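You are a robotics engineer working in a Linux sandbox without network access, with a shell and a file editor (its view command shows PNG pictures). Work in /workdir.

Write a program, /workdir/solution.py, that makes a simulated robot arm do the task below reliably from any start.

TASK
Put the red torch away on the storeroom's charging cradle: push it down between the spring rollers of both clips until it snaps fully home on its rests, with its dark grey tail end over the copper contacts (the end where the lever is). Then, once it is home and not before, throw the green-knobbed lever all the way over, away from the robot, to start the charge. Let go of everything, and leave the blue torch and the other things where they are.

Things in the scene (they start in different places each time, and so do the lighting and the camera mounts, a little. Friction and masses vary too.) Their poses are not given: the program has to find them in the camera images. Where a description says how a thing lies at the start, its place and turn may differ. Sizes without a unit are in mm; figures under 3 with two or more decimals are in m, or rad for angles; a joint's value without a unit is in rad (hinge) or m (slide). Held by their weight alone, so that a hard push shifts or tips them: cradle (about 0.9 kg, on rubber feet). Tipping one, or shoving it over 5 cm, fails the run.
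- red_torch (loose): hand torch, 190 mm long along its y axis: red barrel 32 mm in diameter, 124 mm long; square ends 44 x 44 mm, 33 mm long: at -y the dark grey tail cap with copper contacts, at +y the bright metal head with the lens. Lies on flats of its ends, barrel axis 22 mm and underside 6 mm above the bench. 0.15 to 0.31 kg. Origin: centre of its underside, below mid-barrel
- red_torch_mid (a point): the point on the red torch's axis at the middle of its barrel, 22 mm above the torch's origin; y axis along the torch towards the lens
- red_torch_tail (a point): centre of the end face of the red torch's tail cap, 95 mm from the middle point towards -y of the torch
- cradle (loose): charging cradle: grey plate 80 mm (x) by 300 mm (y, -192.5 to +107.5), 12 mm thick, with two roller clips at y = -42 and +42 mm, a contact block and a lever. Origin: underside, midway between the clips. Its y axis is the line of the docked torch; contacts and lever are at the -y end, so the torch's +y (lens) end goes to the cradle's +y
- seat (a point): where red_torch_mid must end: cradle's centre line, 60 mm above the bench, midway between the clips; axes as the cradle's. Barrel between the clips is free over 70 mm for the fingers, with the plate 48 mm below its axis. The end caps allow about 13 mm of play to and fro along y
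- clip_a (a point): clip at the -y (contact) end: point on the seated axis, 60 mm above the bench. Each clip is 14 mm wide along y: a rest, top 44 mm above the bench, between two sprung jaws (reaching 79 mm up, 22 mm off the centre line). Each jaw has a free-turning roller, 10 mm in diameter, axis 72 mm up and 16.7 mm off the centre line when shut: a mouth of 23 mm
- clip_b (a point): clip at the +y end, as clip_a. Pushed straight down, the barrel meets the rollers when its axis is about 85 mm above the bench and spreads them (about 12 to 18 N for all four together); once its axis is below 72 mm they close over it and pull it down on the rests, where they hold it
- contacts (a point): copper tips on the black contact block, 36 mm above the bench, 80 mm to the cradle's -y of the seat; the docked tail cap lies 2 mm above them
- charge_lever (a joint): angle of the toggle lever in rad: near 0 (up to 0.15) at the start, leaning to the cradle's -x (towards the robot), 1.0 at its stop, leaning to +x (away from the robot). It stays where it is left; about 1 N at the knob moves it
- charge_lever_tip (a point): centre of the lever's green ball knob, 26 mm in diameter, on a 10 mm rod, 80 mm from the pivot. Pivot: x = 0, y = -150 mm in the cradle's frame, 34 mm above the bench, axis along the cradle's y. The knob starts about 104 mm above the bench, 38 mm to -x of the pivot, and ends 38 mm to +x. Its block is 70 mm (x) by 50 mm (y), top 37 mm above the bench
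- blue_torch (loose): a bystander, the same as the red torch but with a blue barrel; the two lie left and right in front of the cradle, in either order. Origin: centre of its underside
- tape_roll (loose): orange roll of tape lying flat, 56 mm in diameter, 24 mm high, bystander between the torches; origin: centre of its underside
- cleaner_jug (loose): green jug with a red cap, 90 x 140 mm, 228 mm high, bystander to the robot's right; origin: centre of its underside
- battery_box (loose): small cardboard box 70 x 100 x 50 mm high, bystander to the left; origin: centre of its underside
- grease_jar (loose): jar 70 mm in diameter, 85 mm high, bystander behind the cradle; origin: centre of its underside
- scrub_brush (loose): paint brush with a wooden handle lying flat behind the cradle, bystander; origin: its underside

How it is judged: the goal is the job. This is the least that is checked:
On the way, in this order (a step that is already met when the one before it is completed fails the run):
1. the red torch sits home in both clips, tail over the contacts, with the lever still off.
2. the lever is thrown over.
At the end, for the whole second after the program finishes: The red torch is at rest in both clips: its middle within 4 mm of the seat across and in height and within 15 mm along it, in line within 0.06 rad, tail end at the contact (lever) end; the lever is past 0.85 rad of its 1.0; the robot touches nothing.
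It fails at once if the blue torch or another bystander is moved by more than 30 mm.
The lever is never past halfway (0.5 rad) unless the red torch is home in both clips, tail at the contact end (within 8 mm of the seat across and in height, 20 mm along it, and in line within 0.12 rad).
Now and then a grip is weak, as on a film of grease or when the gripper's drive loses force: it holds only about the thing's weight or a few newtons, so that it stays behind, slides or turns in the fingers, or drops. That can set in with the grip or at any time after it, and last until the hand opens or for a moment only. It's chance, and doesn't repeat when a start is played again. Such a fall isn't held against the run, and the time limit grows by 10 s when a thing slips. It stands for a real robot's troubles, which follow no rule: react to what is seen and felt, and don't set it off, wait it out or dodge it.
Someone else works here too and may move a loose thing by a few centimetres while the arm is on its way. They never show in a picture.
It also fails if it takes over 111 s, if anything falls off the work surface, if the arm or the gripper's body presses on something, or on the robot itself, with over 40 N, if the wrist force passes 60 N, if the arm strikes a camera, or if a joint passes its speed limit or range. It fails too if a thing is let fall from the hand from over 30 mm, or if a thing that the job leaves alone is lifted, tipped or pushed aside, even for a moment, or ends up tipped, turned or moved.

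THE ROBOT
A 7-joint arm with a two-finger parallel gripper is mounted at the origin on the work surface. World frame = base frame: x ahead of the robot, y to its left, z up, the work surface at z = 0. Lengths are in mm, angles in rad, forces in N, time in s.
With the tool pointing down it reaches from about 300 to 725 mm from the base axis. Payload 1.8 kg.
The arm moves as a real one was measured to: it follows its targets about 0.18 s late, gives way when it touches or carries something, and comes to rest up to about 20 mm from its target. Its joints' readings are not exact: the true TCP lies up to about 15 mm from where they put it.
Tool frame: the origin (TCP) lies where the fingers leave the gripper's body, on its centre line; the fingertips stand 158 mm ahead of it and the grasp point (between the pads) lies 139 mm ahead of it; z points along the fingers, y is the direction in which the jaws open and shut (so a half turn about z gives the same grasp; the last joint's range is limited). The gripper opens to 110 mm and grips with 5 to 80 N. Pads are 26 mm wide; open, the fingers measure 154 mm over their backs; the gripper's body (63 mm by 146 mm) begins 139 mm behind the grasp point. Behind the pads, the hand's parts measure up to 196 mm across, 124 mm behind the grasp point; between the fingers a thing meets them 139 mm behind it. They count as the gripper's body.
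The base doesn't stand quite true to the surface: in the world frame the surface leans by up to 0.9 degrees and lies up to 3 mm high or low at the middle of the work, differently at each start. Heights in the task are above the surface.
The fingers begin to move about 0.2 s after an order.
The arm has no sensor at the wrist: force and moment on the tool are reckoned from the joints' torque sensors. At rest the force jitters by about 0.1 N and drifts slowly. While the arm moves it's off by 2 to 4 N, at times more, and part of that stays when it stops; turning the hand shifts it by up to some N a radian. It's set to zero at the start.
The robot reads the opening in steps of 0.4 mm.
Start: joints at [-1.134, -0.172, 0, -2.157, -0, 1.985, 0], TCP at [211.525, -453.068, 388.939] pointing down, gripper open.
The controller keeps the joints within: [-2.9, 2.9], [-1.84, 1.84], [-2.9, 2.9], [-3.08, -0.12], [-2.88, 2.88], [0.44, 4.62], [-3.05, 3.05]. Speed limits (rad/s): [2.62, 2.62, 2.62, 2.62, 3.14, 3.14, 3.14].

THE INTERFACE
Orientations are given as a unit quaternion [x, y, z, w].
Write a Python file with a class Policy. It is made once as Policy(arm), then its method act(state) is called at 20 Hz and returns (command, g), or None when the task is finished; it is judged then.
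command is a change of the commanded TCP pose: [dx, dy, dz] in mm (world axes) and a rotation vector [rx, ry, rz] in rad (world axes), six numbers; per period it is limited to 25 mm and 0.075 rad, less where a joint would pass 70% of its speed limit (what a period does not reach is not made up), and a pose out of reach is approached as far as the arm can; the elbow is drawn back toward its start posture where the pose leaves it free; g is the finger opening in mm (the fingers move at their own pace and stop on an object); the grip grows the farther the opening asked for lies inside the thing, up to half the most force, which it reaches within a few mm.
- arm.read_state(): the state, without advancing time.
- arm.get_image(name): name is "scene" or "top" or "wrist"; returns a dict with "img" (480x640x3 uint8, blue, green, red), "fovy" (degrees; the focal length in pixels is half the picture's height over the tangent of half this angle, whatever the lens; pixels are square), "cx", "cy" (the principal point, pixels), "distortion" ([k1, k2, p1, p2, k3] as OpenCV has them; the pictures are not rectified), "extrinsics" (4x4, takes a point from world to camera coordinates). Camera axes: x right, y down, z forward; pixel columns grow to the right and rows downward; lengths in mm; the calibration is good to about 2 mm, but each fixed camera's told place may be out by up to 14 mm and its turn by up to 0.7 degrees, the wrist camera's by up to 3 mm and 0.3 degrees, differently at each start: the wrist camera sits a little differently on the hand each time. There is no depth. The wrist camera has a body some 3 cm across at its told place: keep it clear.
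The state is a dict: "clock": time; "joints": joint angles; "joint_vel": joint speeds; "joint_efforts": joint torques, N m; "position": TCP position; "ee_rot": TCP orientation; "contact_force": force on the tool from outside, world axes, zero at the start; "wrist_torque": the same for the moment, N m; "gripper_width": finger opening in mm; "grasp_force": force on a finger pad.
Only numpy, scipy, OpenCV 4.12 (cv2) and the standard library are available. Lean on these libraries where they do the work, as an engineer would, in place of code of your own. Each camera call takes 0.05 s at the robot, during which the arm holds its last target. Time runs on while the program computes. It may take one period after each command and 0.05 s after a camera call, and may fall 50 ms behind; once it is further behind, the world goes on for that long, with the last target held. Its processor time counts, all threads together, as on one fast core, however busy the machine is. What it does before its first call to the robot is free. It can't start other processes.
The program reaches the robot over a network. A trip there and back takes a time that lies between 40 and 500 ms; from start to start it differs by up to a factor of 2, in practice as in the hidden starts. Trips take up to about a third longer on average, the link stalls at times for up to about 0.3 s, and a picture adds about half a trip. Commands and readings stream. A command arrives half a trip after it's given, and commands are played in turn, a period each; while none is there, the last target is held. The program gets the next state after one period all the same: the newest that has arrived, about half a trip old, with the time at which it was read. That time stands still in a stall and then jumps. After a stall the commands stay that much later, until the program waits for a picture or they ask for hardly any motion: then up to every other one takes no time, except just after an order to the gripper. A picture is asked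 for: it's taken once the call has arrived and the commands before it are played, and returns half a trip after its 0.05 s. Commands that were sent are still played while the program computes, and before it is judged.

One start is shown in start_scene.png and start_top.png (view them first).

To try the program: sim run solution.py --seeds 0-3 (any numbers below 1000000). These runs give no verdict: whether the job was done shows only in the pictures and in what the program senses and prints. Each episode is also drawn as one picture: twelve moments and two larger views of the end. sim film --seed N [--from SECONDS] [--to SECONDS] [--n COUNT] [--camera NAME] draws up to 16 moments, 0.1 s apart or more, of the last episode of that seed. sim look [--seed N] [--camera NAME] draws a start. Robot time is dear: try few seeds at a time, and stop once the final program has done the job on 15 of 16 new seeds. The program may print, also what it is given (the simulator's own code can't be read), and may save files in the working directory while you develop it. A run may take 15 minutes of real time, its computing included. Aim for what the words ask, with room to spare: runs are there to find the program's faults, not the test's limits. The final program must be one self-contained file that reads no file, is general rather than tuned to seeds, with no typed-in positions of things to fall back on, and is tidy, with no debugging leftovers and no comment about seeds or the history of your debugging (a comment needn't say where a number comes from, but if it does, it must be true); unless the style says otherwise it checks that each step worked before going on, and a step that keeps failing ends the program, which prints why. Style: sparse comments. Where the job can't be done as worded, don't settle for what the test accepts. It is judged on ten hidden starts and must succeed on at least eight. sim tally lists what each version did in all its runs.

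View /workdir/start_scene.png

View /workdir/start_top.png

```bash
cd /workdir; ls -la; sim --help; sim run --help; sim film --help; sim look --help; nproc; python3 -V
```

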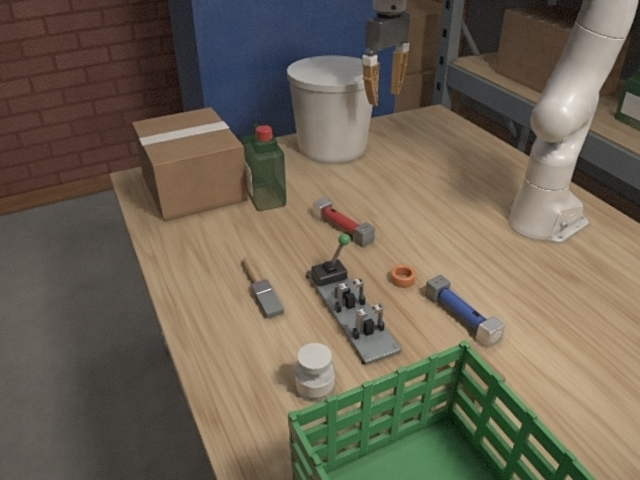

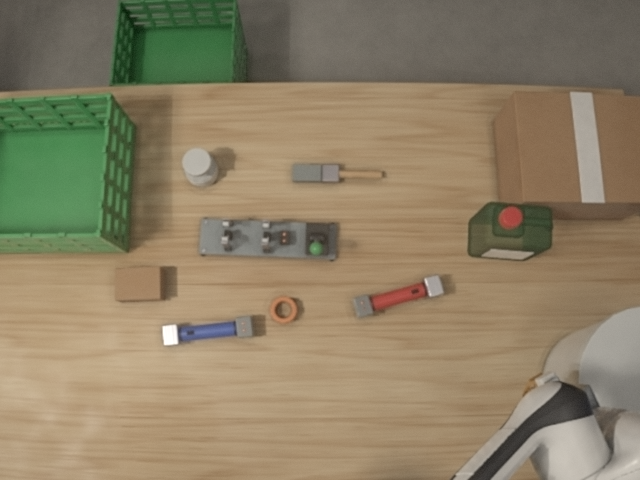

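```text
total 772
drwxr-xr-x  3 agent agent   4096 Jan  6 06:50 .
drwxr-xr-x 23 root  root    4096 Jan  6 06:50 ..
drwxr-xr-x  2 agent agent   4096 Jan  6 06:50 pics
-rw-r--r--  1 agent agent 424036 Jan  1  1970 start_scene.png
-rw-r--r--  1 agent agent 349987 Jan  1  1970 start_top.png
usage: sim [-h] {run,look,film,tally} ...

positional arguments:
  {run,look,film,tally}

options:
  -h, --help            show this help message and exit
usage: sim run [-h] [--seeds SEEDS] [--film] program

positional arguments:
  program

options:
  -h, --help     show this help message and exit
  --seeds SEEDS
  --film
usage: sim film [-h] [--seed SEED] [--from START] [--to STOP] [--n N]
                [--camera CAMERA]

options:
  -h, --help       show this help message and exit
  --seed SEED
  --from START
  --to STOP
  --n N
  --camera CAMERA
usage: sim look [-h] [--seed SEED] [--camera CAMERA]

options:
  -h, --help       show this help message and exit
  --seed SEED
  --camera CAMERA
4
Python 3.13.15
```

```bash
cd /workdir; for s in 1 2 3 4 5 6; do sim look --seed $s --camera top; done; sim look --seed 1 --camera wrist; ls pics; sim tally
```

```text
picture: /workdir/pics/look_1.png
picture: /workdir/pics/look_2.png
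picture: /workdir/pics/look_3.png
picture: /workdir/pics/look_4.png
picture: /workdir/pics/look_5.png
picture: /workdir/pics/look_6.png
picture: /workdir/pics/look_7.png
look_1.png
look_2.png
look_3.png
look_4.png
look_5.png
look_6.png
look_7.png
no runs yet
```

```bash
cd /workdir; python3 -c "
import cv2,numpy as np
I=[cv2.imread(f'pics/look_{i}.png') for i in range(1,7)]
print(I[0].shape)
cv2.imwrite('m.png',np.vstack([np.hstack(I[:3]),np.hstack(I[3:])]))"
```

View /workdir/m.png

View /workdir/pics/look_7.png

```text
(480, 640, 3)
```

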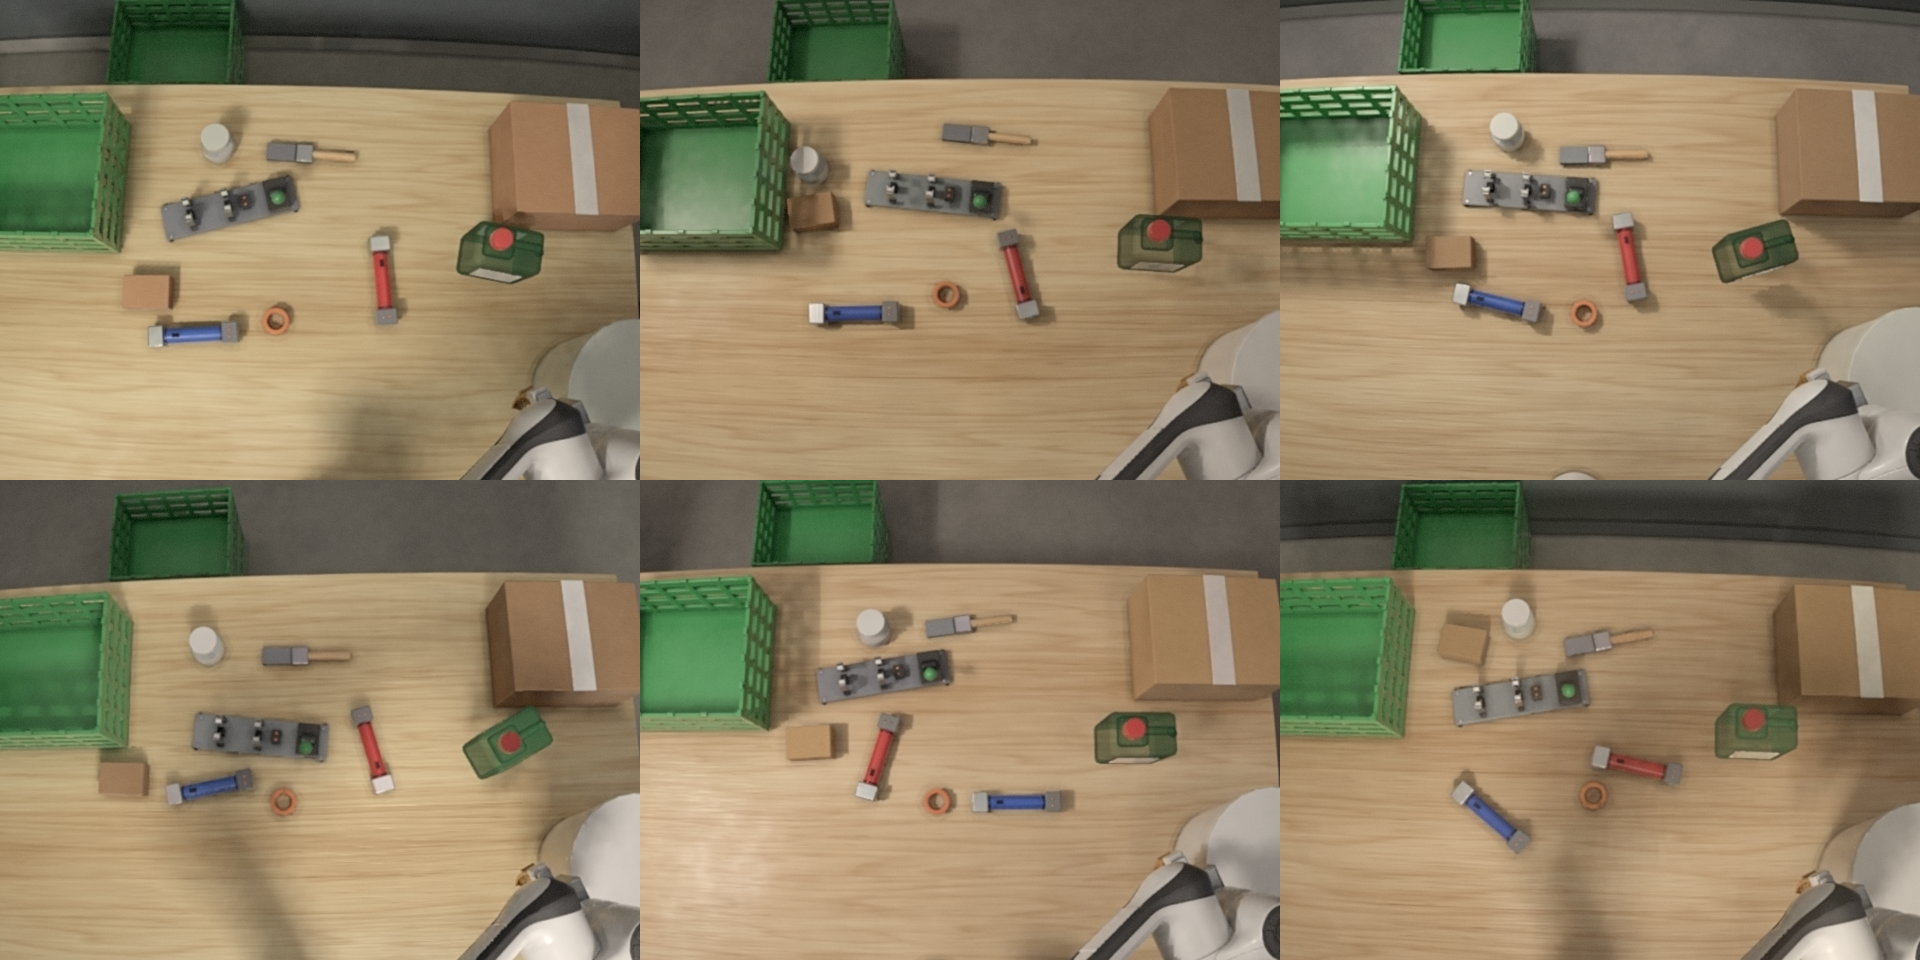

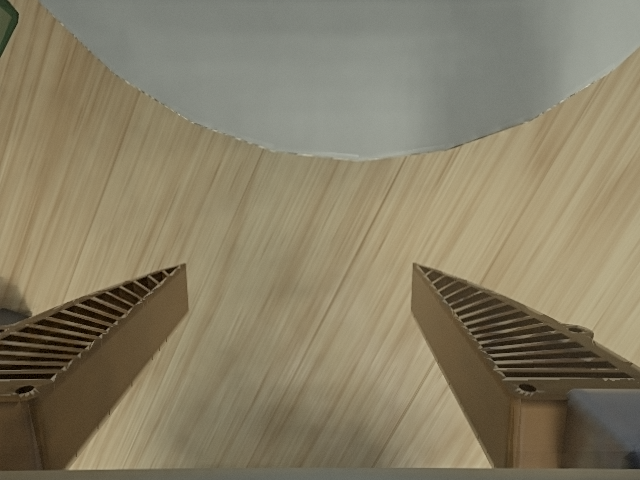

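```bash
mkdir -p /workdir/d; cd /workdir; cat > probe0.py <<'E'
import numpy as np, cv2, pickle, os
from scipy.spatial.transform import Rotation as R
np.set_printoptions(precision=3,suppress=True,linewidth=160)
class Policy:
    def __init__(s,arm):
        s.arm=arm
    def act(s,st):
        print(st)
        T=np.eye(4);T[:3,:3]=R.from_quat(st['ee_rot']).as_matrix();T[:3,3]=st['position']
        print(T)
        o={}
        for n in('top','scene','wrist'):
            d=s.arm.get_image(n);o[n]=d
            print(n,{k:v for k,v in d.items() if k not in('img','extrinsics')}, s.arm.read_state()['clock'])
            print(np.linalg.inv(d['extrinsics']))
        print(np.linalg.inv(T)@np.linalg.inv(d['extrinsics']))
        pickle.dump(o,open('d/p0.pkl','wb'))
        return None
E
sim run probe0.py --seeds 1; ls d
```

```text
seed 1: ran (3.3 s)
  peaks (forces smoothed over 0.04 s; joint_speed as a share of its limit): {'wrist_N': 0.07, 'joint_speed': 0.0}
  printed:
    {'clock': 0.0, 'joints': array([-1.134, -0.161,  0.   , -2.156,  0.   ,  1.985, -0.   ]), 'joint_vel': array([-0.002, -0.   ,  0.002,  0.001,  0.001,  0.001,  0.001]), 'joint_efforts': array([  0.31 , -28.694,   0.201,  26.027,   0.786,   2.864,  -0.033]), 'position': array([ 211.852, -453.766,  383.966]), 'ee_rot': array([ 0.844, -0.537, -0.004, -0.003]), 'contact_force': array([0., 0., 0.]), 'wrist_torque': array([ 0.007, -0.015,  0.004]), 'grasp_force': 0.0, 'gripper_width': 110.376}
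    [[   0.423   -0.906   -0.004  211.852]
     [  -0.906   -0.423    0.009 -453.766]
     [  -0.01    -0.      -1.     383.966]
     [   0.       0.       0.       1.   ]]
    top {'fovy': 41.95174448496803, 'cx': 321.9733145413126, 'cy': 242.01796861207933, 'distortion': array([-0.184,  0.   ,  0.   ,  0.   ,  0.   ])} 0.475
    [[   0.015   -0.985    0.172  356.583]
     [  -1.      -0.018   -0.016  -26.031]
     [   0.019   -0.172   -0.985 1346.593]
     [   0.       0.       0.       1.   ]]
    scene {'fovy': 47.69704547099723, 'cx': 327.9165675303893, 'cy': 236.75384046118438, 'distortion': array([-0.101,  0.   ,  0.   ,  0.   ,  0.   ])} 1.125
    [[  -0.89     0.286   -0.355 1025.882]
     [   0.456    0.547   -0.702  782.053]
     [  -0.007   -0.786   -0.618  801.814]
     [   0.       0.       0.       1.   ]]
    wrist {'fovy': 54.401290193513184, 'cx': 321.1001501809127, 'cy': 240.98309710620802, 'distortion': array([0.024, 0.   , 0.   , 0.   , 0.   ])} 1.7917
    [[  -0.906   -0.414   -0.092  233.628]
     [  -0.424    0.883    0.2   -520.84 ]
     [  -0.001    0.221   -0.975  446.151]
     [   0.       0.       0.       1.   ]]
    [[  0.001  -0.977  -0.211  69.394]
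     [  1.      0.001  -0.001   8.643]
     [  0.001  -0.211   0.977 -62.849]
     [  0.      0.      0.      1.   ]]
1 run
p0.pkl
```

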